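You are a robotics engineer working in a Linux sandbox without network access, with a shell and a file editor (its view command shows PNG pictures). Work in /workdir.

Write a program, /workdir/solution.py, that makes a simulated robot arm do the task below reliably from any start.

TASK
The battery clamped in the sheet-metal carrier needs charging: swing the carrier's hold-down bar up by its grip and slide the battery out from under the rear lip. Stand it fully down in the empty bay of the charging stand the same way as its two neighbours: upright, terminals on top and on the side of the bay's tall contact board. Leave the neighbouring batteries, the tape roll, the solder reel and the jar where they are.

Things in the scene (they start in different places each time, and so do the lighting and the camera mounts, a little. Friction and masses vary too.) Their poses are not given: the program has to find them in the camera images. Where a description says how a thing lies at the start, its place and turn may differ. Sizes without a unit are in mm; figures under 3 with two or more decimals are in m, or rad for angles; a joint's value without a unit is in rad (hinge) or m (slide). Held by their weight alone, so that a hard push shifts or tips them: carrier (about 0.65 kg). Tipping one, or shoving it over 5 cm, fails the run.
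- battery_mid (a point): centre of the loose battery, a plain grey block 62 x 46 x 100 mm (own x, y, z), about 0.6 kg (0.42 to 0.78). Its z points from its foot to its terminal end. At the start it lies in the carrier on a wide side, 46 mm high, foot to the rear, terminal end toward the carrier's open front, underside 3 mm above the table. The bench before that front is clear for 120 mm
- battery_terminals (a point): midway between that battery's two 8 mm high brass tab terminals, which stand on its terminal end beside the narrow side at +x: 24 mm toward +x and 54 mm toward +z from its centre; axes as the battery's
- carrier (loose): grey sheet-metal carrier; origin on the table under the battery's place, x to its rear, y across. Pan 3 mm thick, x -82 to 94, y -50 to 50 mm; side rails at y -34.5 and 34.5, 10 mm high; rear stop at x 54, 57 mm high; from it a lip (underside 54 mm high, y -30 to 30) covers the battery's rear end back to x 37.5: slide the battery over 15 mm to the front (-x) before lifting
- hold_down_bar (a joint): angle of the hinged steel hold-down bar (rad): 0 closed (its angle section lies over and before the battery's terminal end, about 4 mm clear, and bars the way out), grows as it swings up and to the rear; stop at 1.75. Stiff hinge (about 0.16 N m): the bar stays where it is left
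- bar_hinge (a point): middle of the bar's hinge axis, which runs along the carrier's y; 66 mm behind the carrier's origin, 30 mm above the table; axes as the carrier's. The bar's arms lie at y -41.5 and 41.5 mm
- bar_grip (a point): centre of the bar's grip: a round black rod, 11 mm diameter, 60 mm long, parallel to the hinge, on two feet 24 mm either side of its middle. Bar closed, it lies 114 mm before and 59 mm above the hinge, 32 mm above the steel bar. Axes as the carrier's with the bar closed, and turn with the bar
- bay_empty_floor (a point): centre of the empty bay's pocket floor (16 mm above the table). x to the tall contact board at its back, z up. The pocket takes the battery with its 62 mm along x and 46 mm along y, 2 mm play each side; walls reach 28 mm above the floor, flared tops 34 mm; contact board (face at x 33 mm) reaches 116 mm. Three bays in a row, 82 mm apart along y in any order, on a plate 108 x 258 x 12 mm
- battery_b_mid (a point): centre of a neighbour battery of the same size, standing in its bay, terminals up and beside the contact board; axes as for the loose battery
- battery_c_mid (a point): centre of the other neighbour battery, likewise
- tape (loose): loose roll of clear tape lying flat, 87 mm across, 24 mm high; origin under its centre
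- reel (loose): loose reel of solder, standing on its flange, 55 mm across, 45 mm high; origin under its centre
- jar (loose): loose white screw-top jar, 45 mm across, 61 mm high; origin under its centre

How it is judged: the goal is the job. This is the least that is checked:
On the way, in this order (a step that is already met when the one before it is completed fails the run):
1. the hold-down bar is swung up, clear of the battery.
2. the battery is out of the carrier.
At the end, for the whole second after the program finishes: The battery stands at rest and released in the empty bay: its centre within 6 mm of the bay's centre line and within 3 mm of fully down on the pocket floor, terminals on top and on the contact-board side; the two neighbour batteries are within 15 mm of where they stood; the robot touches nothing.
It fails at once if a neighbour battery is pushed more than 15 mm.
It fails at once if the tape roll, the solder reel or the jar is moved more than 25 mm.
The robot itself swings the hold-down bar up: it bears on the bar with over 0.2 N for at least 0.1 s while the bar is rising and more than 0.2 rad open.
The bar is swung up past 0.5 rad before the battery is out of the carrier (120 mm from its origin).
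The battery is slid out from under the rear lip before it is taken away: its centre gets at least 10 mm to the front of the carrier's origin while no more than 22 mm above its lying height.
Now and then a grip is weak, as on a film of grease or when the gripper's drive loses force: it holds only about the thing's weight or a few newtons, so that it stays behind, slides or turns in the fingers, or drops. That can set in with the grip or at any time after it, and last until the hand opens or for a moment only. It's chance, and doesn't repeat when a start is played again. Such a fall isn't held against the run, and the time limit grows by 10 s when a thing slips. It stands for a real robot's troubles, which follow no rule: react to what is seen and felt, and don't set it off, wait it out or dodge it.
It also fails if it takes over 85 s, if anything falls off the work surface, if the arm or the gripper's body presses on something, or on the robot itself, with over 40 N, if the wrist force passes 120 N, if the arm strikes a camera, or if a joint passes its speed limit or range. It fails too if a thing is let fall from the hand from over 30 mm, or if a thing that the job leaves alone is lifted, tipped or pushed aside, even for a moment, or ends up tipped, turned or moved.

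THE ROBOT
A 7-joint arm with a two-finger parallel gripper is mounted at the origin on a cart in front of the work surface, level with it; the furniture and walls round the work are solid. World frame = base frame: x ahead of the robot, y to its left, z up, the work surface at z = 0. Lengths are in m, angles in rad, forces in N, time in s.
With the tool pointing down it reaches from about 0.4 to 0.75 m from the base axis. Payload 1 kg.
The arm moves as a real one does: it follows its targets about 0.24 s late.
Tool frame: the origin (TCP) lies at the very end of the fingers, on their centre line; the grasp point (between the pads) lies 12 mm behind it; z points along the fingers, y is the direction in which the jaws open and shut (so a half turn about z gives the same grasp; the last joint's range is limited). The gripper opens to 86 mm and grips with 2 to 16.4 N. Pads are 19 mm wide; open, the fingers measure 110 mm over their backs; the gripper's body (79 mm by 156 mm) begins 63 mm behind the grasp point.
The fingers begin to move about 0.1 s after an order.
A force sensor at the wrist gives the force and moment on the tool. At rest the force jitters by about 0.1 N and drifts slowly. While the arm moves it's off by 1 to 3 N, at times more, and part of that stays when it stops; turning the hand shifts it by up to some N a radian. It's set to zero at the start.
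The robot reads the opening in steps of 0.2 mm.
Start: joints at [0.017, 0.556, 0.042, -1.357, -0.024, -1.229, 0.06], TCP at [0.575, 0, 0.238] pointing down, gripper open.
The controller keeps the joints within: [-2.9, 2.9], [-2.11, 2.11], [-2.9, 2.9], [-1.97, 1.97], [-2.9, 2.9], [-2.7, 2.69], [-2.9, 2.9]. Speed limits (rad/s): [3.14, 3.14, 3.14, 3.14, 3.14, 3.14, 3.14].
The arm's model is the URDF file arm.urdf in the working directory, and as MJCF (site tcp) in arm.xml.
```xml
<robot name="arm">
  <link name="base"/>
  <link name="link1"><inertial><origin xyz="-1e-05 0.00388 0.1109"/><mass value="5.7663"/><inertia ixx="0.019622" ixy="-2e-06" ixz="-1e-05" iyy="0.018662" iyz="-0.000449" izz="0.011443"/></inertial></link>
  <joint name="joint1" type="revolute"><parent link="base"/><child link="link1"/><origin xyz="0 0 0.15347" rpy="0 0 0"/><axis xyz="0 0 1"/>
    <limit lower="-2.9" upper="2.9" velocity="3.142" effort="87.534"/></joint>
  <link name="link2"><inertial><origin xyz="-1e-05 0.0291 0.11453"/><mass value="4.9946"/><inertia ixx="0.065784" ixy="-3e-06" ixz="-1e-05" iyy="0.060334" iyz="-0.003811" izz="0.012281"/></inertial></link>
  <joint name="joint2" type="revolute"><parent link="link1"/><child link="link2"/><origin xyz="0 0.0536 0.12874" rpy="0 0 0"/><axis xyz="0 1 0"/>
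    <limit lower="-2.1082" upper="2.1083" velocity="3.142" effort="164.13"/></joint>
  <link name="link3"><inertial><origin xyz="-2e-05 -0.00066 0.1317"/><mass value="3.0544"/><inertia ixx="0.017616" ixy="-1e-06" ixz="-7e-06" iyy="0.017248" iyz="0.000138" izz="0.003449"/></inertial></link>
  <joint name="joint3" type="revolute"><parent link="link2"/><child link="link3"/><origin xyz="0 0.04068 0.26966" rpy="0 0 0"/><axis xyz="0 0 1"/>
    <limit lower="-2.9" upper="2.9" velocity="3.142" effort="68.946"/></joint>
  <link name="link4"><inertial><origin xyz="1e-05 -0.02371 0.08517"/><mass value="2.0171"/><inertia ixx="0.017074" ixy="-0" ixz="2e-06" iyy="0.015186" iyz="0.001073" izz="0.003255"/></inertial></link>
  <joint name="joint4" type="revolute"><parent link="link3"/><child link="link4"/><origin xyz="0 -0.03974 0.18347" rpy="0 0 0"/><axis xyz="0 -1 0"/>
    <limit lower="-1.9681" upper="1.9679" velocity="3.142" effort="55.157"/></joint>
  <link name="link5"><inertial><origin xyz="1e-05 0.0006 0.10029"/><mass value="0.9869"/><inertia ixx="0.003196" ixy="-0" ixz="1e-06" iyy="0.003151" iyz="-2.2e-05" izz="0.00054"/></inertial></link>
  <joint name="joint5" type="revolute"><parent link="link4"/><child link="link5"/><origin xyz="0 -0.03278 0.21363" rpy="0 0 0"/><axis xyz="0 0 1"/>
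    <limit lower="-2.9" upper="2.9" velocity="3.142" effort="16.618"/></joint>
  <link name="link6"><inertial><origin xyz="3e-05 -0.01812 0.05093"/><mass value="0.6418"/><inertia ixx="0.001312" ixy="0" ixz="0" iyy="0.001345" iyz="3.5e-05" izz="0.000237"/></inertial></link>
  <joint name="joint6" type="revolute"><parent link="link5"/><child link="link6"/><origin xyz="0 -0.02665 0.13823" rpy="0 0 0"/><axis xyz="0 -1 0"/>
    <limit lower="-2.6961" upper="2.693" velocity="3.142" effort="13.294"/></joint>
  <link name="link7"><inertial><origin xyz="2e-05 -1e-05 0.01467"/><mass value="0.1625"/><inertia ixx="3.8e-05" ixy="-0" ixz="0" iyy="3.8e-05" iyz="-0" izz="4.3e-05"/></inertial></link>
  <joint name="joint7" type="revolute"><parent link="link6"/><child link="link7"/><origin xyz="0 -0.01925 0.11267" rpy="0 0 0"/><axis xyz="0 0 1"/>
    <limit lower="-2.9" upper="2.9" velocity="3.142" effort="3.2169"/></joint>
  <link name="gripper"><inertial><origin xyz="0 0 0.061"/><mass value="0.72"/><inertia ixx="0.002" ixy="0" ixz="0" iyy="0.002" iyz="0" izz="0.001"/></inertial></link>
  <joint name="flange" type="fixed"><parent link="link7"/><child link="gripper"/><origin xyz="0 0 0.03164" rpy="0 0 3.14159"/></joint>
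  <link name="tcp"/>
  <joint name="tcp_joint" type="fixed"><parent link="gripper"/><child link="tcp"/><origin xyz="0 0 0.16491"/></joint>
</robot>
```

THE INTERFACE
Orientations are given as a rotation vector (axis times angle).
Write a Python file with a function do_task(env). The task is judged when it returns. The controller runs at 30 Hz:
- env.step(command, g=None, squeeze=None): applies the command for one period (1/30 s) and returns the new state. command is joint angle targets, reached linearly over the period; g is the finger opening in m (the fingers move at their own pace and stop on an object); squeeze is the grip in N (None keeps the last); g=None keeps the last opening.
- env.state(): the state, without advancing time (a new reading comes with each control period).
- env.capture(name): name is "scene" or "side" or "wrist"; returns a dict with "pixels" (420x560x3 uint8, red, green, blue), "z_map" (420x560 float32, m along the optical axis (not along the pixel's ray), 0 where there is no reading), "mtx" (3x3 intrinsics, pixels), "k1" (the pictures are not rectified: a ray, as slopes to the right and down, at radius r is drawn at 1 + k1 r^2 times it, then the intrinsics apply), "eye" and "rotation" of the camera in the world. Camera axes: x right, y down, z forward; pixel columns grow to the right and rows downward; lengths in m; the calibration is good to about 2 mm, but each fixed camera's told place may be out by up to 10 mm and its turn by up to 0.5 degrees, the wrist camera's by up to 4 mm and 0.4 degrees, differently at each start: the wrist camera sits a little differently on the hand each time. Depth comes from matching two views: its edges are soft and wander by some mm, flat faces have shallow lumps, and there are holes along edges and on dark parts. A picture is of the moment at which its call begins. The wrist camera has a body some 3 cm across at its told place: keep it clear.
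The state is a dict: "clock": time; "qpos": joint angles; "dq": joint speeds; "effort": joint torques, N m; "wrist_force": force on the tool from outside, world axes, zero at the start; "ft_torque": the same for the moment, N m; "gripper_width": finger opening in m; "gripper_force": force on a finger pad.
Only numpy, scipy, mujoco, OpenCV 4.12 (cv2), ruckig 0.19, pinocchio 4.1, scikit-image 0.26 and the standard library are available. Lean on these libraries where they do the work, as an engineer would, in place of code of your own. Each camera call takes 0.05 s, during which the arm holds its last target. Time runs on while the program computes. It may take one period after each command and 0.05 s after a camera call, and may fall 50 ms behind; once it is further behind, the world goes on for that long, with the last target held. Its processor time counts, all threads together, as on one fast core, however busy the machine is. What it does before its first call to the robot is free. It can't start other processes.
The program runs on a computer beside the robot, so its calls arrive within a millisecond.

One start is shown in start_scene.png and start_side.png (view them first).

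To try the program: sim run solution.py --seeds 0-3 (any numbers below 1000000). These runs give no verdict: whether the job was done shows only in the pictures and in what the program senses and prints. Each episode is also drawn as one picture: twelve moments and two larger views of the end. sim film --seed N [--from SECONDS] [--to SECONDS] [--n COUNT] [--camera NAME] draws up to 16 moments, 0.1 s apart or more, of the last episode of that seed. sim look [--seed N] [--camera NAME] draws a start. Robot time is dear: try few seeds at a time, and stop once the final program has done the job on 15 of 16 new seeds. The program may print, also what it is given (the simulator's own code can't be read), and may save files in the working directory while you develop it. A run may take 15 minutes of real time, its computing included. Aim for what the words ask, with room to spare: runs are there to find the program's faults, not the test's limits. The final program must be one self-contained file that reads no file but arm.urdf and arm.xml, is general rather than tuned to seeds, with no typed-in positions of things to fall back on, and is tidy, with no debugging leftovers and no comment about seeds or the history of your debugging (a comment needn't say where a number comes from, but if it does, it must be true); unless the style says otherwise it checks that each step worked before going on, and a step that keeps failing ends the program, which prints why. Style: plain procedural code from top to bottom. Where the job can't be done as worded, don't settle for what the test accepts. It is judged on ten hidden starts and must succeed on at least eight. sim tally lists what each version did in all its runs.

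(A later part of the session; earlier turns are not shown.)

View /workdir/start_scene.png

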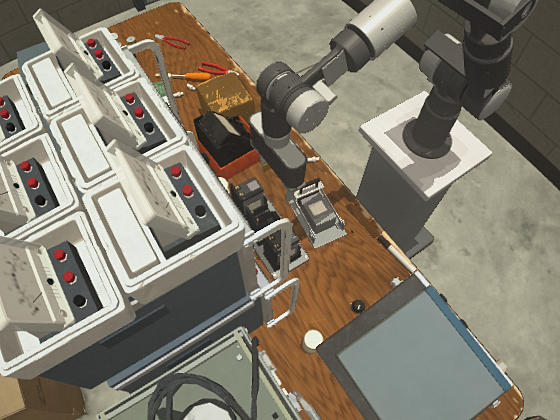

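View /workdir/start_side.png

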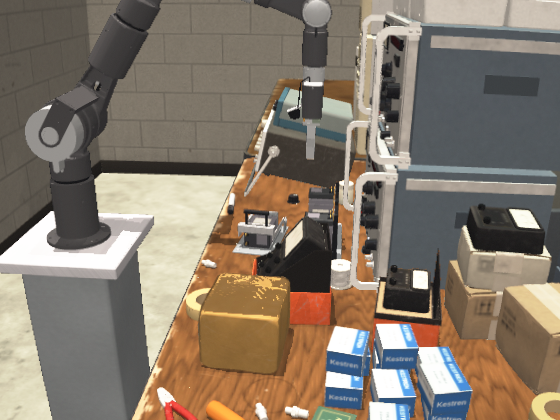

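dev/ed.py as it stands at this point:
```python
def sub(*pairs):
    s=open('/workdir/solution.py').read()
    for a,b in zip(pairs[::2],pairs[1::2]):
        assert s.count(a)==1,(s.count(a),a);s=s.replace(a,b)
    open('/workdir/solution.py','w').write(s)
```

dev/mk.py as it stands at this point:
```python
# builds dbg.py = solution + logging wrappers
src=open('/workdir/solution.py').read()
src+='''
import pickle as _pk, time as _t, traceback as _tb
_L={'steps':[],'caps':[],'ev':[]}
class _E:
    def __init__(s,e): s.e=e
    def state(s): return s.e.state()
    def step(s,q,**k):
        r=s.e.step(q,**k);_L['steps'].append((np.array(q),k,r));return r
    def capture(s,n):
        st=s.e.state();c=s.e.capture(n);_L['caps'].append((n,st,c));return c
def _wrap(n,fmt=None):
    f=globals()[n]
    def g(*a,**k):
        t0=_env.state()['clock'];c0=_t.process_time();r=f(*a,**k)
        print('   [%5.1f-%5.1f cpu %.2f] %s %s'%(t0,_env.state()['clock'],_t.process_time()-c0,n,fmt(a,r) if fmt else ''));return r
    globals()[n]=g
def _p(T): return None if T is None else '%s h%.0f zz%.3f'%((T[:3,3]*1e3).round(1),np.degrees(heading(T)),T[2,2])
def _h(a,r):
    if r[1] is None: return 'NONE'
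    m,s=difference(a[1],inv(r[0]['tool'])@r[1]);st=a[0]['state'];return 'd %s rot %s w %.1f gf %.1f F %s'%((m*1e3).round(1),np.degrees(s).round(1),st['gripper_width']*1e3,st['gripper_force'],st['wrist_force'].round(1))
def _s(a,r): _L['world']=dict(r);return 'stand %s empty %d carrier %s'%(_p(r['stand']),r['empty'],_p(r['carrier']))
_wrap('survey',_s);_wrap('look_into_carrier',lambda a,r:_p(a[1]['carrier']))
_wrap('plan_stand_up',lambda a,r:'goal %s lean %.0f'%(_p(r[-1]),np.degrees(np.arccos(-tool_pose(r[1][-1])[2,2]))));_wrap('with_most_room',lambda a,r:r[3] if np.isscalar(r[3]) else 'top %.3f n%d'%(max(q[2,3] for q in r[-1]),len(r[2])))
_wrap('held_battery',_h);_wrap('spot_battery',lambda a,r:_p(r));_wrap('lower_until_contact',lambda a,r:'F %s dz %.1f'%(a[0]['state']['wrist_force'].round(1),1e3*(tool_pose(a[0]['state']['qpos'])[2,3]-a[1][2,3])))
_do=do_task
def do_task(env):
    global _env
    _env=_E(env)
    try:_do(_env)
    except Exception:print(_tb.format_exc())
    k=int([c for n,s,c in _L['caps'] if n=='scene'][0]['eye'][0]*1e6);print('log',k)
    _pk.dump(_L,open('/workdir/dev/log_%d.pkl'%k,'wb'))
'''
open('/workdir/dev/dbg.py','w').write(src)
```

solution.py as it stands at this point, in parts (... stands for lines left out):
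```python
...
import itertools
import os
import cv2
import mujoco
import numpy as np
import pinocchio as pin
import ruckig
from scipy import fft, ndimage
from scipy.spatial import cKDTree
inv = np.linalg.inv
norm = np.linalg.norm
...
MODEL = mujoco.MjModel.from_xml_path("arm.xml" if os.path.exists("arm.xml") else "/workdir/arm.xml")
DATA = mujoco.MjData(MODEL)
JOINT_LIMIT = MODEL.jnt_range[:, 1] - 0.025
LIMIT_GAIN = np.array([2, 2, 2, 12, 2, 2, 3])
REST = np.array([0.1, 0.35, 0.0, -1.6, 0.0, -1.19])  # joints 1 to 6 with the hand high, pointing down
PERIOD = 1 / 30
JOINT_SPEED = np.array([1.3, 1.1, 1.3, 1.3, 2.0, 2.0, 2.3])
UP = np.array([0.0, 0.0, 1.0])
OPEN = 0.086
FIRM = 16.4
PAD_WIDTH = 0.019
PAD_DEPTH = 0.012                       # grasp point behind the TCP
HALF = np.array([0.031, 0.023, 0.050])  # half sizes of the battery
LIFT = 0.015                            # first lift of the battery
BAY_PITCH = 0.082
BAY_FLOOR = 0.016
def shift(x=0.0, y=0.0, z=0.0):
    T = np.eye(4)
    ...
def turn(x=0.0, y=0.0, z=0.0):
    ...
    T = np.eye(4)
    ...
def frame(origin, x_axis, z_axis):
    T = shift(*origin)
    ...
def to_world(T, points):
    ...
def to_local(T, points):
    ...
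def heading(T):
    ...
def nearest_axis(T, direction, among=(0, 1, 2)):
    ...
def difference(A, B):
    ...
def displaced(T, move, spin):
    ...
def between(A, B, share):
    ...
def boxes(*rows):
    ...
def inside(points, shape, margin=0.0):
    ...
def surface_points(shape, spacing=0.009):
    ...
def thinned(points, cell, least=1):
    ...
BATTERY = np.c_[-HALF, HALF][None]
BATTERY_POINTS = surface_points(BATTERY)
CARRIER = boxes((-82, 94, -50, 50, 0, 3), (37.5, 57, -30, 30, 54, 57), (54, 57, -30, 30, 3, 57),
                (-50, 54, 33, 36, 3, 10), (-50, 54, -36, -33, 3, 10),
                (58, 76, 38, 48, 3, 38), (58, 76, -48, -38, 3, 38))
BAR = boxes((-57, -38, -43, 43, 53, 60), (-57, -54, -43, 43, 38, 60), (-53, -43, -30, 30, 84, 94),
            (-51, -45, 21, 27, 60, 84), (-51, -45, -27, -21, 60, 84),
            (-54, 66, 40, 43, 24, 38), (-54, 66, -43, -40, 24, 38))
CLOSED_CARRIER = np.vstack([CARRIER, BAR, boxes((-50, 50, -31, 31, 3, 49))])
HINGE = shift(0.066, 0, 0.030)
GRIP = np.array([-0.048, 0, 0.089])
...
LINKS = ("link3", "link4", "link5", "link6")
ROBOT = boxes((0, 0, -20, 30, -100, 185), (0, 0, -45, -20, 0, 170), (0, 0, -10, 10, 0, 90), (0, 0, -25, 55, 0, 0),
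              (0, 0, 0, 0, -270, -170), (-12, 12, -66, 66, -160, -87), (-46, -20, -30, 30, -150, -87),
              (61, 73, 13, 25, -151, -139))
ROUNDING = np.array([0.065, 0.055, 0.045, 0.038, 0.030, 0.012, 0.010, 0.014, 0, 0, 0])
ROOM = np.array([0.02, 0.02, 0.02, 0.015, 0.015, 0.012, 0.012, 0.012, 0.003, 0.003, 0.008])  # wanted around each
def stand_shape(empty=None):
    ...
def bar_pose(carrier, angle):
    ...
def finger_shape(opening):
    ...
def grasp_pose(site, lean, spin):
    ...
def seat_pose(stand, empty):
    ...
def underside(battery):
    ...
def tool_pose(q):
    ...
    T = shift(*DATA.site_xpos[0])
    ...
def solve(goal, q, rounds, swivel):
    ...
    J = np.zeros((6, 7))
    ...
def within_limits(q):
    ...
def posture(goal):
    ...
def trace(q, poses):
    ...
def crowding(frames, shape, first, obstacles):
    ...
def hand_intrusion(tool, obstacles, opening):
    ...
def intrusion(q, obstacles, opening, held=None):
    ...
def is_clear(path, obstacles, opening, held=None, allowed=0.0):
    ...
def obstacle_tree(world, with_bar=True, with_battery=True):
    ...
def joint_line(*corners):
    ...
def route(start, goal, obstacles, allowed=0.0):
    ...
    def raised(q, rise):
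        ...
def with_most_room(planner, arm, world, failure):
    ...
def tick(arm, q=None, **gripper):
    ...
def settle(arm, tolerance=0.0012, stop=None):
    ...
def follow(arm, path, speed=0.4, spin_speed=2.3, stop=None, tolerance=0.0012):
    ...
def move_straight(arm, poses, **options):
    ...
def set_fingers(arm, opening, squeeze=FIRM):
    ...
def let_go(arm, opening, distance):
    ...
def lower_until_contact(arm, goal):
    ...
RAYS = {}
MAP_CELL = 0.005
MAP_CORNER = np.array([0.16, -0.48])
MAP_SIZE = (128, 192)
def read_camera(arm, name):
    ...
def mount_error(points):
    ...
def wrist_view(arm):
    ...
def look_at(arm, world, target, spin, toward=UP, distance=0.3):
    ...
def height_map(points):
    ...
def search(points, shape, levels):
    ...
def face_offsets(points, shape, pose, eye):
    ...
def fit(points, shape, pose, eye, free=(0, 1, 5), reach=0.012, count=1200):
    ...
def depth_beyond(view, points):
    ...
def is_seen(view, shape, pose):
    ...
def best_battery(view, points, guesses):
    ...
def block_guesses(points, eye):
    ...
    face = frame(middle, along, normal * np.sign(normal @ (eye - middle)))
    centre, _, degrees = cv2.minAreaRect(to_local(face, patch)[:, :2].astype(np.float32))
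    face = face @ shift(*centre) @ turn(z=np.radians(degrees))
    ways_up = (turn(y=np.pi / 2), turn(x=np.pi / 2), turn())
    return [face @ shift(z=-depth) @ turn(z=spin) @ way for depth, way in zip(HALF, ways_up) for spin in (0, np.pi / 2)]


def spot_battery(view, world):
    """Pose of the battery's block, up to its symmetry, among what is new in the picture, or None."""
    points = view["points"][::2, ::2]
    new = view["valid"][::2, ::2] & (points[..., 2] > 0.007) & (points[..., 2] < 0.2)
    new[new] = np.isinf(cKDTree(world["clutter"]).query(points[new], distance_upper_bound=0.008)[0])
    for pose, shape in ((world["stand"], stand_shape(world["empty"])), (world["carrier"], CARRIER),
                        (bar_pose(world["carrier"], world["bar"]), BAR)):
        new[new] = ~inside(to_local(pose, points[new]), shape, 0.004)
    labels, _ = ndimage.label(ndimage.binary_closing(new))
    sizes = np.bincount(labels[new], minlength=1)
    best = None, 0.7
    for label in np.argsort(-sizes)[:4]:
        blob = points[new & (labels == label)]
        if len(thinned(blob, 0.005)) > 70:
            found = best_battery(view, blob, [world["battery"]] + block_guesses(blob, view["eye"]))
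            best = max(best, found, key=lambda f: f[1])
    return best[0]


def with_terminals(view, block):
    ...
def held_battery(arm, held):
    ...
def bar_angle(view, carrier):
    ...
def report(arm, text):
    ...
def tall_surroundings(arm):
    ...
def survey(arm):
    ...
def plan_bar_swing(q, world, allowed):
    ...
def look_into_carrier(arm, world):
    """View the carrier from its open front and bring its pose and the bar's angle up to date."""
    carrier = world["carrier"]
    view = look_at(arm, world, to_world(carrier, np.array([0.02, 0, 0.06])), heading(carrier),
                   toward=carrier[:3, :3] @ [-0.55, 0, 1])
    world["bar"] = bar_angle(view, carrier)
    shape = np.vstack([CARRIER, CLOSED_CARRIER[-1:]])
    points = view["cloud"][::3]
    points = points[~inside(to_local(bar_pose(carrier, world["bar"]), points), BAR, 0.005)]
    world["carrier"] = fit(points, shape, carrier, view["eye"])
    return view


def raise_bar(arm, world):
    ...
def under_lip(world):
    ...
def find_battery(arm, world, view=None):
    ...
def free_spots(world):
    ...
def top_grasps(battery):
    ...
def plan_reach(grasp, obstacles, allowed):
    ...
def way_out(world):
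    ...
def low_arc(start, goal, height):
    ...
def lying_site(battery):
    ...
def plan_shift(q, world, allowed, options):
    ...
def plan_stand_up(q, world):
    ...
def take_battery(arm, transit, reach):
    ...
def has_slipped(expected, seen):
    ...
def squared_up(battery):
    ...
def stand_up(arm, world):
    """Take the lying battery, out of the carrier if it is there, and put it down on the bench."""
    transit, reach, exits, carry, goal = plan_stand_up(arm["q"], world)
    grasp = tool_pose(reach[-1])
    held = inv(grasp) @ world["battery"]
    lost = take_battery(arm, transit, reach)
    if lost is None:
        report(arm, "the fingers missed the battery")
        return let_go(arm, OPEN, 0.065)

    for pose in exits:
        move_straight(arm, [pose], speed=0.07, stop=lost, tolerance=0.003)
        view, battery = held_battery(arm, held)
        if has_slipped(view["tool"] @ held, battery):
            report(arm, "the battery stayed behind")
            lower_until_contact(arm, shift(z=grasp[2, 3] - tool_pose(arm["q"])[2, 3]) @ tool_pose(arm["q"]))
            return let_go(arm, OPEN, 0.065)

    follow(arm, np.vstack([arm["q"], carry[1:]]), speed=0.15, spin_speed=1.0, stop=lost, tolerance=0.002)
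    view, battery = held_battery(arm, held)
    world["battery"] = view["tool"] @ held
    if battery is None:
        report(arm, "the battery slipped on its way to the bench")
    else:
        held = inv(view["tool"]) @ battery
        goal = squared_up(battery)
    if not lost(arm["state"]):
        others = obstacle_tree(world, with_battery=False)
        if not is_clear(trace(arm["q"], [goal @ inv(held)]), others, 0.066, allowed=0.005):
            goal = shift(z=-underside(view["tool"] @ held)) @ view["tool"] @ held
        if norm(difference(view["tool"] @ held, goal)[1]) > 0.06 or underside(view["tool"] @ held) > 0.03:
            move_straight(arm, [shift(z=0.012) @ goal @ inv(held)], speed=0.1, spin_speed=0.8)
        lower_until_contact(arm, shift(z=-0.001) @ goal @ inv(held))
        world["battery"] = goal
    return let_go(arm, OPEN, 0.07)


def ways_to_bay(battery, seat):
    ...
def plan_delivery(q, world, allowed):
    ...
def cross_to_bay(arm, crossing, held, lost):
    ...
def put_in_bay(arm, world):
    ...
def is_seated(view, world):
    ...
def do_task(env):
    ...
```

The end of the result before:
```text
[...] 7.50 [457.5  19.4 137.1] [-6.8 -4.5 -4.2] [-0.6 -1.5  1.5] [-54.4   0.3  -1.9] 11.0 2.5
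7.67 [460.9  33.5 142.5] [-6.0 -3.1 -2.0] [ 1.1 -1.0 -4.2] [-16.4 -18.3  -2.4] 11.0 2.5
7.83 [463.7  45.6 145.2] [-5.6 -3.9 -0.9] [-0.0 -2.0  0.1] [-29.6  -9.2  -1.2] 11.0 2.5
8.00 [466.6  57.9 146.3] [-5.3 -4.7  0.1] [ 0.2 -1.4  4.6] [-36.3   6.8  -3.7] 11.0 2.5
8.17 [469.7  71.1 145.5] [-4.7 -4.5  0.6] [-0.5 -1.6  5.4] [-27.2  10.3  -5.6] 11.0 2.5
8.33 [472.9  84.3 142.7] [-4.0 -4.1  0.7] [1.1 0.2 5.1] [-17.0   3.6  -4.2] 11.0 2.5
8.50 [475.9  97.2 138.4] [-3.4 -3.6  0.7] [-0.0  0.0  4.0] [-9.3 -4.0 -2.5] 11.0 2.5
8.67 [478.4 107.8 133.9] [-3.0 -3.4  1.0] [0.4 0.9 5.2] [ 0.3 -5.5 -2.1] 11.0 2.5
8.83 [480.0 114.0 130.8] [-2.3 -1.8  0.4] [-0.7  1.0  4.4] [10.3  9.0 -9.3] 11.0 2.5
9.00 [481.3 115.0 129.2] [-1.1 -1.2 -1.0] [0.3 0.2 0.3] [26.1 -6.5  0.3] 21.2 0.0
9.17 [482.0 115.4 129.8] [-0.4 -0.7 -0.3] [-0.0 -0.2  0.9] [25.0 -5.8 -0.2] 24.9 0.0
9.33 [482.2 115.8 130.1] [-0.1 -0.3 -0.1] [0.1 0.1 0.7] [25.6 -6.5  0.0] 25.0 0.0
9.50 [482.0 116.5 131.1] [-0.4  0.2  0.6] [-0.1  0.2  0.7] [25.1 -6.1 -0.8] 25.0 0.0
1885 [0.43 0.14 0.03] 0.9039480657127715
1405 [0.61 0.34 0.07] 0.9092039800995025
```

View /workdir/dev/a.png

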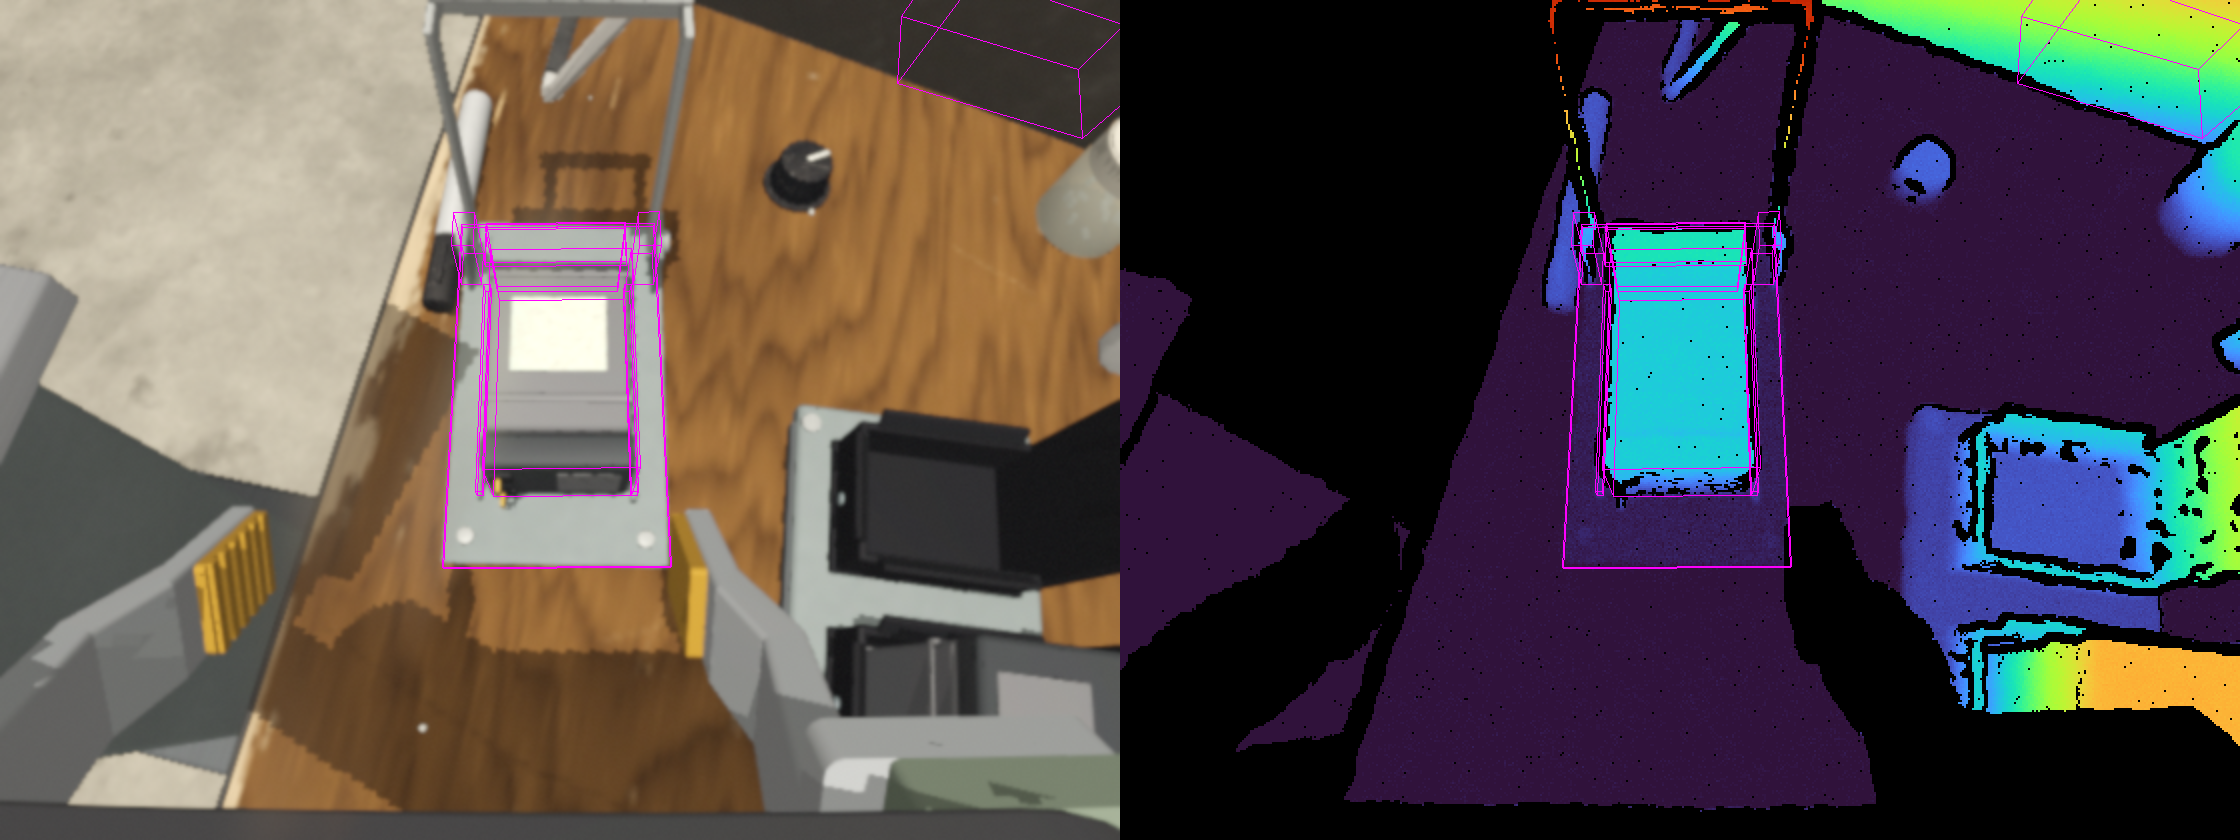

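```bash
cd /workdir/dev; python3 - <<'E'
from ed import sub
sub('''    best = None, 0.7
    for label in np.argsort(-sizes)[:4]:
        blob = points[new & (labels == label)]
        if len(thinned(blob, 0.005)) > 70:
            found = best_battery(view, blob, [world["battery"]] + block_guesses(blob, view["eye"]))
            best = max(best, found, key=lambda f: f[1])
    return best[0]
''','''    blobs = [points[new & (labels == label)] for label in np.nonzero(sizes > 100)[0]]
    for blob in sorted(blobs, key=lambda b: norm(b.mean(0) - world["battery"][:3, 3])):
        if len(thinned(blob, 0.005)) > 70:
            pose, score = best_battery(view, blob, [world["battery"]] + block_guesses(blob, view["eye"]))
            if score > 0.6 and could_rest_at(world, pose[:3, 3]):
                return pose
    return None
''','def spot_battery','''def could_rest_at(world, centre):
    """Whether a place is over the carrier, the stand or what was bare bench, rather than in the furniture."""
    cell = np.clip((centre[:2] - MAP_CORNER) / MAP_CELL, 0, np.subtract(MAP_SIZE, 1)).astype(int)
    ground = np.r_[centre[:2], 0]
    return (ndimage.binary_dilation(world["bare"], iterations=2)[tuple(cell)]
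            or inside(to_local(world["carrier"], ground), CARRIER[:1], 0.03)
            or inside(to_local(world["stand"], ground), stand_shape()[:1], 0.03))


def spot_battery''',
'shift(z=-0.001) @ goal @ inv(held)','shift(z=0.0005) @ goal @ inv(held)',
'carrier[:3, :3] @ [-0.55, 0, 1]','carrier[:3, :3] @ [-0.65, 0, 1]','np.array([0.02, 0, 0.06])','np.array([0.02, 0, 0.068])')
s=open('mk.py').read().replace("_do=do_task","""def _wt(a,r):
    v,b=a;hsv=cv2.cvtColor(v['pixels'],cv2.COLOR_RGB2HSV);br=v['points'][(cv2.inRange(hsv,(12,90,60),(32,255,255))>0)&(v['z_map']>0)]
    return str([int(inside(to_local(b@f,br),boxes((15,28.5,-18,18,46,61))).sum()) for f in (turn(),turn(x=np.pi),turn(y=np.pi),turn(z=np.pi))])
_wrap('with_terminals',_wt);np.set_printoptions(suppress=True)
_do=do_task""");open('mk.py','w').write(s)
E
cd ..; python3 dev/mk.py; sim run dev/dbg.py --seeds 19,12,22,28,13,20 > dev/r.txt; cut -c1-170 dev/r.txt
```

```text
seed 19: ran (48.35 s, 0.9 s of it while the program computed)
  peaks (forces smoothed over 0.04 s; joint_speed as a share of its limit): {'wrist_N': 8.07, 'joint_speed': 0.73}
  printed:
       [  0.0-  2.9 cpu 0.48] survey stand [596.9  36.6   0. ] h4 zz1.000 empty 1 carrier [430.3 141.9   0. ] h101 zz1.000
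      2.9 s  found the carrier and the empty bay
       [  2.9-  2.9 cpu 0.02] with_most_room 1.62
       [ 10.9- 13.4 cpu 0.09] look_into_carrier [425.2 143.8   0. ] h102 zz1.000
     13.4 s  the bar stands at 1.59 rad
       [ 13.4- 13.4 cpu 0.03] spot_battery [426.9 144.1  25. ] h11 zz0.005
       [ 13.4- 13.4 cpu 0.01] with_terminals [0, 0, 0, 71]
       [ 13.5- 13.6 cpu 0.14] plan_stand_up goal [467.5  -7.5  50. ] h-151 zz1.000 lean 53
       [ 17.2- 17.3 cpu 0.03] held_battery d [ 8.8 -0.  14.9] rot [0.3 0.2 0. ] w 61.9 gf 9.3 F [-1.8 -0.3  0.3]
     17.3 s  the battery stayed behind
       [ 17.3- 17.8 cpu 0.01] lower_until_contact F [-1.6 -0.7  1.5] dz 1.1
       [ 19.1- 20.2 cpu 0.07] look_into_carrier [426.4 142.9   0. ] h102 zz1.000
       [ 20.2- 20.2 cpu 0.03] spot_battery [427.2 143.   25.1] h-168 zz0.002
       [ 20.2- 20.2 cpu 0.01] with_terminals [73, 0, 0, 0]
     20.3 s  the battery is at [0.427 0.143 0.025]
       [ 20.3- 20.5 cpu 0.14] plan_stand_up goal [467.5 -12.5  50. ] h-151 zz1.000 lean 53
       [ 24.1- 24.2 cpu 0.04] held_battery d [-1.5 -0.  -1.6] rot [-0.1 -0.1 -0.2] w 61.9 gf 16.4 F [-0.7 -1.3 -4.2]
       [ 25.0- 25.0 cpu 0.04] held_battery d [-1.5 -0.  -1.6] rot [-0.1 -0.1 -0.1] w 61.9 gf 16.4 F [-0.9 -1.  -3.1]
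       [ 27.6- 27.6 cpu 0.03] held_battery d [-0.9  0.  -0.8] rot [ 0.1 -0.  -0.2] w 61.9 gf 16.4 F [-0.6 -0.6 -4.5]
       [ 27.6- 29.3 cpu 0.02] lower_until_contact F [-4.   0.6  7.1] dz 2.7
       [ 33.9- 33.9 cpu 0.03] spot_battery [466.8 -11.4  49.8] h-151 zz1.000
       [ 33.9- 33.9 cpu 0.01] with_terminals [114, 0, 0, 0]
     33.9 s  the battery is at [ 0.467 -0.011  0.05 ]
       [ 33.9- 34.0 cpu 0.05] with_most_room top 0.112 n1
       [ 37.4- 37.5 cpu 0.04] held_battery d [-0.4 -0.   1. ] rot [ 0.6  0.3 -0.6] w 46.0 gf 16.4 F [ 0.1 -1.9 -3.8]
       [ 38.4- 38.5 cpu 0.03] held_battery d [-0.9 -1.   0.9] rot [ 0.6 -0.  -0.4] w 46.0 gf 16.4 F [-0.  -1.2 -3.3]
       [ 41.2- 41.3 cpu 0.03] held_battery d [-2.1 -1.2  0.2] rot [-0.2 -0.4  0.2] w 46.0 gf 16.4 F [-0.2  0.1 -4.2]
       [ 42.1- 44.5 cpu 0.02] lower_until_contact F [-2.5 -0.2  5.5] dz 1.4
       [ 44.5- 44.5 cpu 0.03] held_battery d [-0.3  2.  -0.2] rot [-0.4 -0.4  2.1] w 46.0 gf 16.4 F [-2.5 -0.2  5.5]
       [ 46.9- 46.9 cpu 0.03] spot_battery [592.3 117.2  65.8] h5 zz1.000
       [ 46.9- 46.9 cpu 0.02] with_terminals [168, 0, 0, 0]
     47.0 s  the battery is at [0.592 0.117 0.066]
     47.0 s  done: the battery stands in the bay
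    log 852657
seed 12: ran (42.1 s, 0.68 s of it while the program computed)
  peaks (forces smoothed over 0.04 s; joint_speed as a share of its limit): {'wrist_N': 6.22, 'joint_speed': 0.73}
  printed:
       [  0.0-  3.2 cpu 0.48] survey stand [601.2  12.4   0. ] h-4 zz1.000 empty 0 carrier [453.3 143.6   0. ] h57 zz1.000
      3.2 s  found the carrier and the empty bay
       [  3.2-  3.2 cpu 0.04] with_most_room 1.62
       [  9.9- 12.4 cpu 0.10] look_into_carrier [458.4 162.3   0. ] h58 zz1.000
     12.4 s  the bar stands at 1.62 rad
       [ 12.4- 12.4 cpu 0.03] spot_battery [463.  167.6  24. ] h147 zz-0.001
       [ 12.4- 12.4 cpu 0.01] with_terminals [61, 0, 0, 0]
       [ 12.4- 12.6 cpu 0.13] plan_stand_up goal [402.5   2.5  50. ] h-162 zz1.000 lean 21
       [ 17.6- 17.6 cpu 0.03] held_battery d [ 1.1 -0.  -2.4] rot [-0.4  0.3 -0.2] w 61.9 gf 16.4 F [ 1.3  1.  -4.1]
       [ 18.6- 18.7 cpu 0.04] held_battery d [ 1.2  0.  -2.4] rot [-0.2  0.3  0.1] w 61.9 gf 16.4 F [ 1.1  0.8 -3.6]
       [ 21.5- 21.5 cpu 0.03] held_battery d [ 0.3 -0.  -4.2] rot [ 0.1  0.3 -0.1] w 61.9 gf 16.4 F [ 1.2  0.1 -4.7]
       [ 21.5- 23.3 cpu 0.02] lower_until_contact F [0.4 2.1 5.3] dz 3.1
       [ 27.4- 27.4 cpu 0.03] spot_battery [403.1   5.9  49.8] h-162 zz1.000
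       [ 27.4- 27.4 cpu 0.01] with_terminals [112, 0, 0, 0]
     27.4 s  the battery is at [0.403 0.006 0.05 ]
       [ 27.4- 27.5 cpu 0.05] with_most_room top 0.112 n1
       [ 30.9- 31.0 cpu 0.03] held_battery d [-0.7 -0.   0.4] rot [ 0.3 -0.  -1.3] w 46.0 gf 16.3 F [ 1.6 -0.1 -4.5]
       [ 31.9- 32.0 cpu 0.04] held_battery d [-0.8 -0.   0.4] rot [ 0.2  0.  -0.8] w 46.0 gf 16.3 F [ 1.8 -0.1 -4.6]
       [ 35.1- 35.1 cpu 0.03] held_battery d [-1.6 -0.8  0.5] rot [-0.2 -0.4 -0.2] w 46.0 gf 16.3 F [ 0.1 -0.4 -4.3]
       [ 35.9- 38.3 cpu 0.03] lower_until_contact F [-1.3  0.3  4.5] dz 1.5
       [ 38.3- 38.4 cpu 0.03] held_battery d [ 0.1  0.6 -0. ] rot [ 0.3 -0.6  0.2] w 46.0 gf 16.3 F [-1.3  0.3  4.5]
       [ 40.7- 40.7 cpu 0.03] spot_battery [601.8  12.1  65.8] h-4 zz1.000
       [ 40.7- 40.7 cpu 0.02] with_terminals [148, 0, 0, 0]
     40.7 s  the battery is at [0.602 0.012 0.066]
     40.7 s  done: the battery stands in the bay
    log 864585
seed 22: stopped at 95.01 s: out of time (95.01 s, 3.58 s of it while the program computed)
  peaks (forces smoothed over 0.04 s; joint_speed as a share of its limit): {'wrist_N': 36.4, 'joint_speed': 0.73}
  printed:
       [  0.0-  3.1 cpu 0.47] survey stand [604.  120.1   0. ] h4 zz1.000 empty 0 carrier [474.7 -98.1   0. ] h103 zz1.000
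      3.1 s  found the carrier and the empty bay
       [  3.1-  3.1 cpu 0.03] with_most_room 1.62
       [  9.8- 12.1 cpu 0.09] look_into_carrier [473.1 -99.7   0. ] h103 zz1.000
     12.1 s  the bar stands at 1.59 rad
       [ 12.1- 12.1 cpu 0.03] spot_battery [472.4 -99.8  25.7] h13 zz0.002
       [ 12.1- 12.1 cpu 0.01] with_terminals [0, 0, 0, 68]
       [ 12.1- 13.0 cpu 0.81] plan_stand_up goal [602.5 -82.5  23. ] h-178 zz0.000 lean 0
       [ 17.9- 18.0 cpu 0.04] held_battery d [ 0.1 -0.1  0.7] rot [-0.4  0.2 -0.8] w 61.9 gf 16.4 F [2.4 4.5 0.7]
       [ 18.8- 18.9 cpu 0.04] held_battery d [ 0.2 -0.   0.7] rot [-0.2  0.2 -2. ] w 61.9 gf 16.4 F [ 0.7  1.2 -5.9]
       [ 20.5- 20.6 cpu 0.04] held_battery d [ 1.8 -0.   1.8] rot [ 0.5  0.9 -1.1] w 61.9 gf 16.4 F [ 0.6  1.7 -6. ]
       [ 20.6- 21.9 cpu 0.02] lower_until_contact F [ 0.6  1.6 -5.7] dz 0.4
       [ 24.4- 24.4 cpu 0.04] spot_battery [601.  -82.3  21.9] h-179 zz0.002
       [ 24.4- 24.4 cpu 0.01] with_terminals [124, 0, 0, 1]
     24.4 s  the battery is at [ 0.601 -0.082  0.022]
       [ 24.4- 24.9 cpu 0.42] plan_stand_up goal [602.5 -82.5  23. ] h-25 zz-0.000 lean 0
       [ 28.5- 28.6 cpu 0.05] held_battery d [ 3.2 -1.1  1.1] rot [ 0.7  0.9 -1.7] w 61.9 gf 16.4 F [-0.2  1.7 -5.1]
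       [ 32.8- 32.9 cpu 0.04] held_battery d [1.8 0.4 3.6] rot [-0.1  0.5 -1.1] w 61.9 gf 16.4 F [ 1.  -0.8 -5.6]
       [ 34.1- 35.0 cpu 0.01] lower_until_contact F [ 1.2 -0.2 -6. ] dz 1.1
       [ 37.5- 37.5 cpu 0.04] spot_battery [603.7 -83.7  22. ] h-24 zz0.003
       [ 37.5- 37.5 cpu 0.01] with_terminals [114, 10, 0, 3]
     37.5 s  the battery is at [ 0.604 -0.084  0.022]
       [ 37.5- 37.8 cpu 0.23] plan_stand_up goal [ 602.5 -117.5   23. ] h-155 zz0.000 lean 17
       [ 41.6- 41.6 cpu 0.03] held_battery d [-0.9 -0.1 -0.3] rot [ 0.6  0.2 -1.7] w 61.9 gf 16.4 F [ 1.7 -0.4 -5.8]
       [ 45.3- 45.4 cpu 0.04] held_battery d [-0.3 -0.  -0.2] rot [ 0.   0.4 -1.3] w 61.9 gf 16.4 F [-0.   1.7 -5.7]
       [ 47.4- 49.3 cpu 0.02] lower_until_contact F [ 0.   1.1 -6.8] dz 17.0
       [ 51.9- 51.9 cpu 0.04] spot_battery [ 603.1 -115.6   42.8] h-154 zz-0.468
       [ 51.9- 51.9 cpu 0.01] with_terminals [0, 135, 0, 0]
     51.9 s  the battery is at [ 0.603 -0.116  0.043]
       [ 51.9- 52.9 cpu 1.09] plan_stand_up goal [602.5 -82.5  23. ] h-155 zz-0.000 lean 28
       [ 56.6- 56.6 cpu 0.03] held_battery d [ 1.9 -0.3  1.1] rot [ 0.5  0.2 -1.8] w 61.9 gf 16.4 F [-0.2  0.2 -5.2]
       [ 58.4- 58.4 cpu 0.04] held_battery d [ 1.5 -0.   0.9] rot [ 0.2  0.4 -1.2] w 61.9 gf 16.4 F [-0.2  1.6 -5.7]
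       [ 59.7- 60.6 cpu 0.01] lower_until_contact F [ 0.3  1.  -5.5] dz 1.1
       [ 63.1- 63.1 cpu 0.03] spot_battery [601.1 -82.6  22.2] h-155 zz-0.000
       [ 63.1- 63.1 cpu 0.01] with_terminals [85, 3, 0, 1]
     63.1 s  the battery is at [ 0.601 -0.083  0.022]
       [ 63.1- 63.3 cpu 0.11] plan_stand_up goal [602.5 -82.5  23. ] h-25 zz-0.000 lean 0
       [ 67.0- 67.0 cpu 0.03] held_battery d [ 3.8 -0.9  1.3] rot [ 0.3  1.2 -1.9] w 61.9 gf 16.4 F [-0.4  2.1 -5.4]
       [ 70.5- 70.6 cpu 0.04] held_battery d [2.2 0.4 0.9] rot [-0.1  0.6 -1.2] w 61.9 gf 16.4 F [ 1.4 -0.3 -6. ]
       [ 71.9- 72.7 cpu 0.01] lower_until_contact F [ 1.3 -0.8 -5.8] dz 1.1
       [ 75.3- 75.3 cpu 0.04] spot_battery [602.8 -82.7  22.1] h155 zz0.004
       [ 75.3- 75.3 cpu 0.01] with_terminals [5, 0, 5, 98]
     75.3 s  the battery is at [ 0.603 -0.083  0.022]
       [ 75.3- 75.5 cpu 0.14] plan_stand_up goal [602.5 -82.5  23. ] h-155 zz0.000 lean 0
       [ 79.2- 79.3 cpu 0.04] held_battery d [1.1 0.4 0.4] rot [-0.   0.2 -1.8] w 61.9 gf 16.4 F [ 1.4 -0.8 -5.5]
       [ 82.7- 82.8 cpu 0.04] held_battery d [ 2.2 -0.4  0.6] rot [ 0.2  0.7 -0.8] w 61.9 gf 16.4 F [-0.1  1.2 -6.2]
       [ 84.1- 85.0 cpu 0.01] lower_until_contact F [ 0.2  1.2 -5.9] dz 1.2
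       [ 87.4- 87.4 cpu 0.04] spot_battery [605.5 -80.9  22.1] h-155 zz0.001
       [ 87.4- 87.4 cpu 0.01] with_terminals [87, 0, 0, 10]
     87.5 s  the battery is at [ 0.606 -0.081  0.022]
       [ 87.5- 87.6 cpu 0.12] plan_stand_up goal [602.5 -82.5  23. ] h-25 zz0.000 lean 0
       [ 91.3- 91.3 cpu 0.03] held_battery d [ 3.9 -0.1  1. ] rot [ 0.9  1.  -2.2] w 61.9 gf 16.4 F [-0.3  0.6 -5.6]
       [ 94.8- 94.9 cpu 0.03] held_battery d [2.4 0.1 0.7] rot [ 0.4  0.5 -1. ] w 61.9 gf 16.4 F [ 1.3 -0.8 -5.7]
seed 28: ran (38.58 s, 0.63 s of it while the program computed)
  peaks (forces smoothed over 0.04 s; joint_speed as a share of its limit): {'wrist_N': 7.05, 'joint_speed': 0.73}
  printed:
       [  0.0-  3.0 cpu 0.48] survey stand [608.3 -29.9   0. ] h5 zz1.000 empty -1 carrier [450.9 112.8   0. ] h82 zz1.000
      3.0 s  found the carrier and the empty bay
       [  3.0-  3.0 cpu 0.06] with_most_room 1.45
       [  9.8- 12.1 cpu 0.08] look_into_carrier [448.3 115.6   0. ] h79 zz1.000
     12.1 s  the bar stands at 1.41 rad
       [ 12.1- 12.1 cpu 0.03] spot_battery [445.7 116.1  23.4] h169 zz0.002
       [ 12.1- 12.1 cpu 0.01] with_terminals [0, 71, 0, 0]
       [ 12.2- 12.3 cpu 0.08] plan_stand_up goal [402.5 -37.5  50. ] h66 zz1.000 lean 45
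       [ 15.9- 15.9 cpu 0.04] held_battery d [-1.2 -0.  -1. ] rot [-0.2 -0.2 -0.2] w 61.9 gf 16.4 F [ 2.6 -0.  -0.5]
       [ 16.7- 16.8 cpu 0.03] held_battery d [-1.9  0.  -1. ] rot [ 0.2 -0.2  0.2] w 61.9 gf 16.4 F [ 0.3 -1.4 -4.8]
       [ 19.8- 19.8 cpu 0.03] held_battery d [-2.4 -0.  -2.7] rot [0.  0.3 0. ] w 61.9 gf 16.4 F [ 1.  -0.7 -5.5]
       [ 19.8- 21.3 cpu 0.02] lower_until_contact F [ 2.4 -1.6  4.1] dz 3.0
       [ 24.5- 24.5 cpu 0.03] spot_battery [403.4 -39.2  49.5] h-114 zz1.000
       [ 24.5- 24.5 cpu 0.01] with_terminals [0, 0, 0, 115]
     24.6 s  the battery is at [ 0.403 -0.039  0.05 ]
       [ 24.6- 24.6 cpu 0.05] with_most_room top 0.112 n1
       [ 28.1- 28.2 cpu 0.04] held_battery d [-1.5 -0.   0.1] rot [ 0.3 -0.6  0.1] w 45.9 gf 16.4 F [ 0.2 -0.4 -4.2]
       [ 29.2- 29.2 cpu 0.03] held_battery d [-1.5 -0.   0.4] rot [ 0.  -0.5  0. ] w 45.9 gf 16.4 F [-0.1 -0.3 -4.1]
       [ 31.5- 31.6 cpu 0.03] held_battery d [-1.5  1.2  0.4] rot [ 0.3 -0.4 -0.3] w 45.9 gf 16.4 F [-0.7 -0.3 -4.6]
       [ 32.4- 34.8 cpu 0.03] lower_until_contact F [-2.7  0.3  6.2] dz 1.5
       [ 34.8- 34.8 cpu 0.03] held_battery d [ 0.4 -0.5  0. ] rot [-0.6 -0.5  1.7] w 45.9 gf 16.4 F [-2.7  0.3  6.2]
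       [ 37.2- 37.2 cpu 0.03] spot_battery [ 616.4 -111.8   65.5] h5 zz1.000
       [ 37.2- 37.2 cpu 0.01] with_terminals [201, 0, 0, 0]
     37.2 s  the battery is at [ 0.616 -0.112  0.066]
     37.2 s  done: the battery stands in the bay
    log 846805
seed 13: ran (50.54 s, 0.96 s of it while the program computed)
  peaks (forces smoothed over 0.04 s; joint_speed as a share of its limit): {'wrist_N': 21.59, 'joint_speed': 0.73}
  printed:
       [  0.0-  3.0 cpu 0.47] survey stand [595.5 108.    0. ] h-5 zz1.000 empty 1 carrier [454.2  65.7   0. ] h81 zz1.000
      3.0 s  found the carrier and the empty bay
       [  3.0-  3.0 cpu 0.05] with_most_room 1.62
       [ 10.0- 12.4 cpu 0.08] look_into_carrier [450.3  65.4   0. ] h80 zz1.000
     12.4 s  the bar stands at 1.56 rad
       [ 12.4- 12.4 cpu 0.03] spot_battery [448.   65.7  25.1] h170 zz-0.002
       [ 12.4- 12.4 cpu 0.01] with_terminals [0, 65, 0, 0]
       [ 12.5- 12.8 cpu 0.31] plan_stand_up goal [442.5 -97.5  50. ] h84 zz1.000 lean 53
       [ 16.6- 16.7 cpu 0.03] held_battery d [-1.7  0.1 -2.2] rot [ 0.2 -0.1 -0.1] w 61.9 gf 16.4 F [ 1.3 -2.9 -4.7]
       [ 17.5- 17.5 cpu 0.04] held_battery d [-1.7 -0.  -2.1] rot [-0.2 -0.1  0.1] w 61.9 gf 16.4 F [ 1.1 -4.4 -8.5]
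       [ 20.4- 20.5 cpu 0.03] held_battery d [-0.9 -0.  -1.9] rot [-0.3 -0.4 -0.3] w 61.9 gf 16.4 F [ 3.3 -0.3 -5. ]
       [ 20.5- 22.1 cpu 0.02] lower_until_contact F [5.  0.3 8.3] dz 3.2
       [ 25.2- 25.2 cpu 0.03] spot_battery [441.8 -97.2  50.2] h-96 zz1.000
       [ 25.2- 25.2 cpu 0.01] with_terminals [0, 0, 0, 114]
     25.2 s  the battery is at [ 0.442 -0.097  0.05 ]
       [ 25.2- 25.5 cpu 0.22] with_most_room top 0.192 n4
       [ 28.9- 28.9 cpu 0.04] held_battery d [-2.3 -0.8 -0.5] rot [-0.1 -0.4 -0.3] w 45.9 gf 16.4 F [ 2.4 -2.7 -6.1]
       [ 31.5- 31.6 cpu 0.04] held_battery d [-2.2  0.1 -0.2] rot [-0.  -0.3 -0.7] w 45.9 gf 16.4 F [-0.1  0.1 -6.6]
       [ 35.0- 35.1 cpu 0.03] held_battery d [-1.3 -0.  -0.3] rot [ 1.1 -0.5 -7.1] w 45.9 gf 16.4 F [-0.2  0.5 -6. ]
       [ 36.0- 37.3 cpu 0.02] lower_until_contact F [-10.1  -0.6  17. ] dz 29.1
       [ 37.3- 37.4 cpu 0.03] held_battery d [ 3.6 -0.5  0.9] rot [ 0.5 -0.6 -0.7] w 45.9 gf 16.4 F [-10.1  -0.6  17. ]
     37.4 s  the battery caught 28 mm above the floor
       [ 38.2- 38.2 cpu 0.03] held_battery NONE
       [ 39.3- 39.3 cpu 0.03] held_battery d [-3.8 -0.1 -1. ] rot [-1.   0.5  2.6] w 45.9 gf 16.4 F [-0.3 -0.1 -6. ]
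       [ 40.2- 41.5 cpu 0.02] lower_until_contact F [-12.2  -1.1  15.3] dz 28.4
       [ 41.5- 41.6 cpu 0.03] held_battery d [-1.2 -0.2 -0.8] rot [ 0.4 -1.2  3.3] w 46.0 gf 16.5 F [-12.2  -1.1  15.3]
     41.6 s  the battery caught 27 mm above the floor
       [ 42.3- 42.3 cpu 0.03] held_battery d [ 1.4 -1.9  0.6] rot [-2.   1.   5.7] w 46.0 gf 16.3 F [ 0.2 -0.1 -6. ]
       [ 43.4- 43.4 cpu 0.03] held_battery d [-1.3  1.4 -0.4] rot [ 1.4 -0.2 -5.7] w 46.0 gf 16.3 F [-0.3 -0.9 -7. ]
       [ 44.4- 46.7 cpu 0.03] lower_until_contact F [-2.8  0.3  3.9] dz 1.7
       [ 46.7- 46.8 cpu 0.03] held_battery d [0.1 1.9 0. ] rot [-0.3 -0.4  1.2] w 46.0 gf 16.2 F [-2.8  0.3  3.9]
       [ 49.1- 49.1 cpu 0.03] spot_battery [604.1 189.1  66.3] h-6 zz1.000
       [ 49.1- 49.1 cpu 0.01] with_terminals [134, 0, 0, 0]
     49.2 s  the battery is at [0.604 0.189 0.066]
     49.2 s  done: the battery stands in the bay
    log 851571
seed 20: ran (39.91 s, 0.66 s of it while the program computed)
  peaks (forces smoothed over 0.04 s; joint_speed as a share of its limit): {'wrist_N': 10.54, 'joint_speed': 0.73}
  printed:
       [  0.0-  2.9 cpu 0.49] survey stand [606.1  11.4   0. ] h-4 zz1.000 empty -1 carrier [461.3 -50.8   0. ] h86 zz1.000
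      2.9 s  found the carrier and the empty bay
       [  2.9-  2.9 cpu 0.02] with_most_room 1.62
       [  9.7- 12.1 cpu 0.08] look_into_carrier [458.4 -49.3   0. ] h87 zz1.000
     12.1 s  the bar stands at 1.56 rad
       [ 12.1- 12.1 cpu 0.03] spot_battery [459.6 -49.5  24.7] h176 zz0.002
       [ 12.1- 12.1 cpu 0.01] with_terminals [0, 58, 0, 0]
       [ 12.2- 12.4 cpu 0.25] plan_stand_up goal [ 402.5 -197.5   50. ] h141 zz1.000 lean 45
       [ 16.0- 16.1 cpu 0.03] held_battery d [-1.7 -0.  -1.4] rot [ 0.1 -0.2  0.1] w 61.9 gf 16.4 F [-2.9 -5.8 -7. ]
       [ 16.9- 17.0 cpu 0.04] held_battery d [-1.7 -0.  -1.6] rot [ 0.2 -0.2  0.1] w 61.9 gf 16.4 F [-2.8 -5.9 -6.1]
       [ 19.4- 19.5 cpu 0.03] held_battery d [-1.5 -0.  -3.1] rot [-0.2 -0.5 -0.2] w 61.9 gf 16.4 F [-1.8 -0.8 -4.8]
       [ 19.5- 21.2 cpu 0.02] lower_until_contact F [-0.8  2.4  9.5] dz 2.9
       [ 24.5- 24.5 cpu 0.03] spot_battery [ 402.5 -197.2   50. ] h142 zz1.000
       [ 24.5- 24.5 cpu 0.01] with_terminals [133, 0, 0, 0]
     24.6 s  the battery is at [ 0.402 -0.197  0.05 ]
       [ 24.6- 24.6 cpu 0.02] with_most_room top 0.112 n4
       [ 28.1- 28.1 cpu 0.04] held_battery d [ 0.3 -0.9  0.5] rot [0.5 0.6 0.4] w 45.9 gf 16.4 F [ 0.1 -7.4 -5.2]
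       [ 30.6- 30.6 cpu 0.04] held_battery d [-1.4  0.   0.2] rot [-0.  -0.3 -0. ] w 45.9 gf 16.4 F [-0.4  0.3 -5.7]
       [ 33.0- 33.0 cpu 0.04] held_battery d [-1.4 -1.2 -0.2] rot [-0.3 -0.   0.1] w 45.9 gf 16.4 F [-0.  -0.1 -5.9]
       [ 33.8- 36.1 cpu 0.03] lower_until_contact F [-2.2  0.6  5.1] dz 1.7
       [ 36.1- 36.1 cpu 0.04] held_battery d [-0.5  0.  -0.1] rot [-0.3 -0.5  1.6] w 45.9 gf 16.4 F [-2.2  0.6  5.1]
       [ 38.5- 38.5 cpu 0.03] spot_battery [600.3 -71.6  66.2] h175 zz1.000
       [ 38.5- 38.5 cpu 0.02] with_terminals [0, 0, 0, 160]
     38.5 s  the battery is at [ 0.6   -0.072  0.066]
     38.5 s  done: the battery stands in the bay
    log 837394
seed 12 drawn, picture: /workdir/pics/film_21_12.png
seed 13 drawn, picture: /workdir/pics/film_21_13.png
seed 19 drawn, picture: /workdir/pics/film_21_19.png
seed 20 drawn, picture: /workdir/pics/film_21_20.png
seed 22 drawn, picture: /workdir/pics/film_21_22.png
seed 28 drawn, picture: /workdir/pics/film_21_28.png
6 run
```

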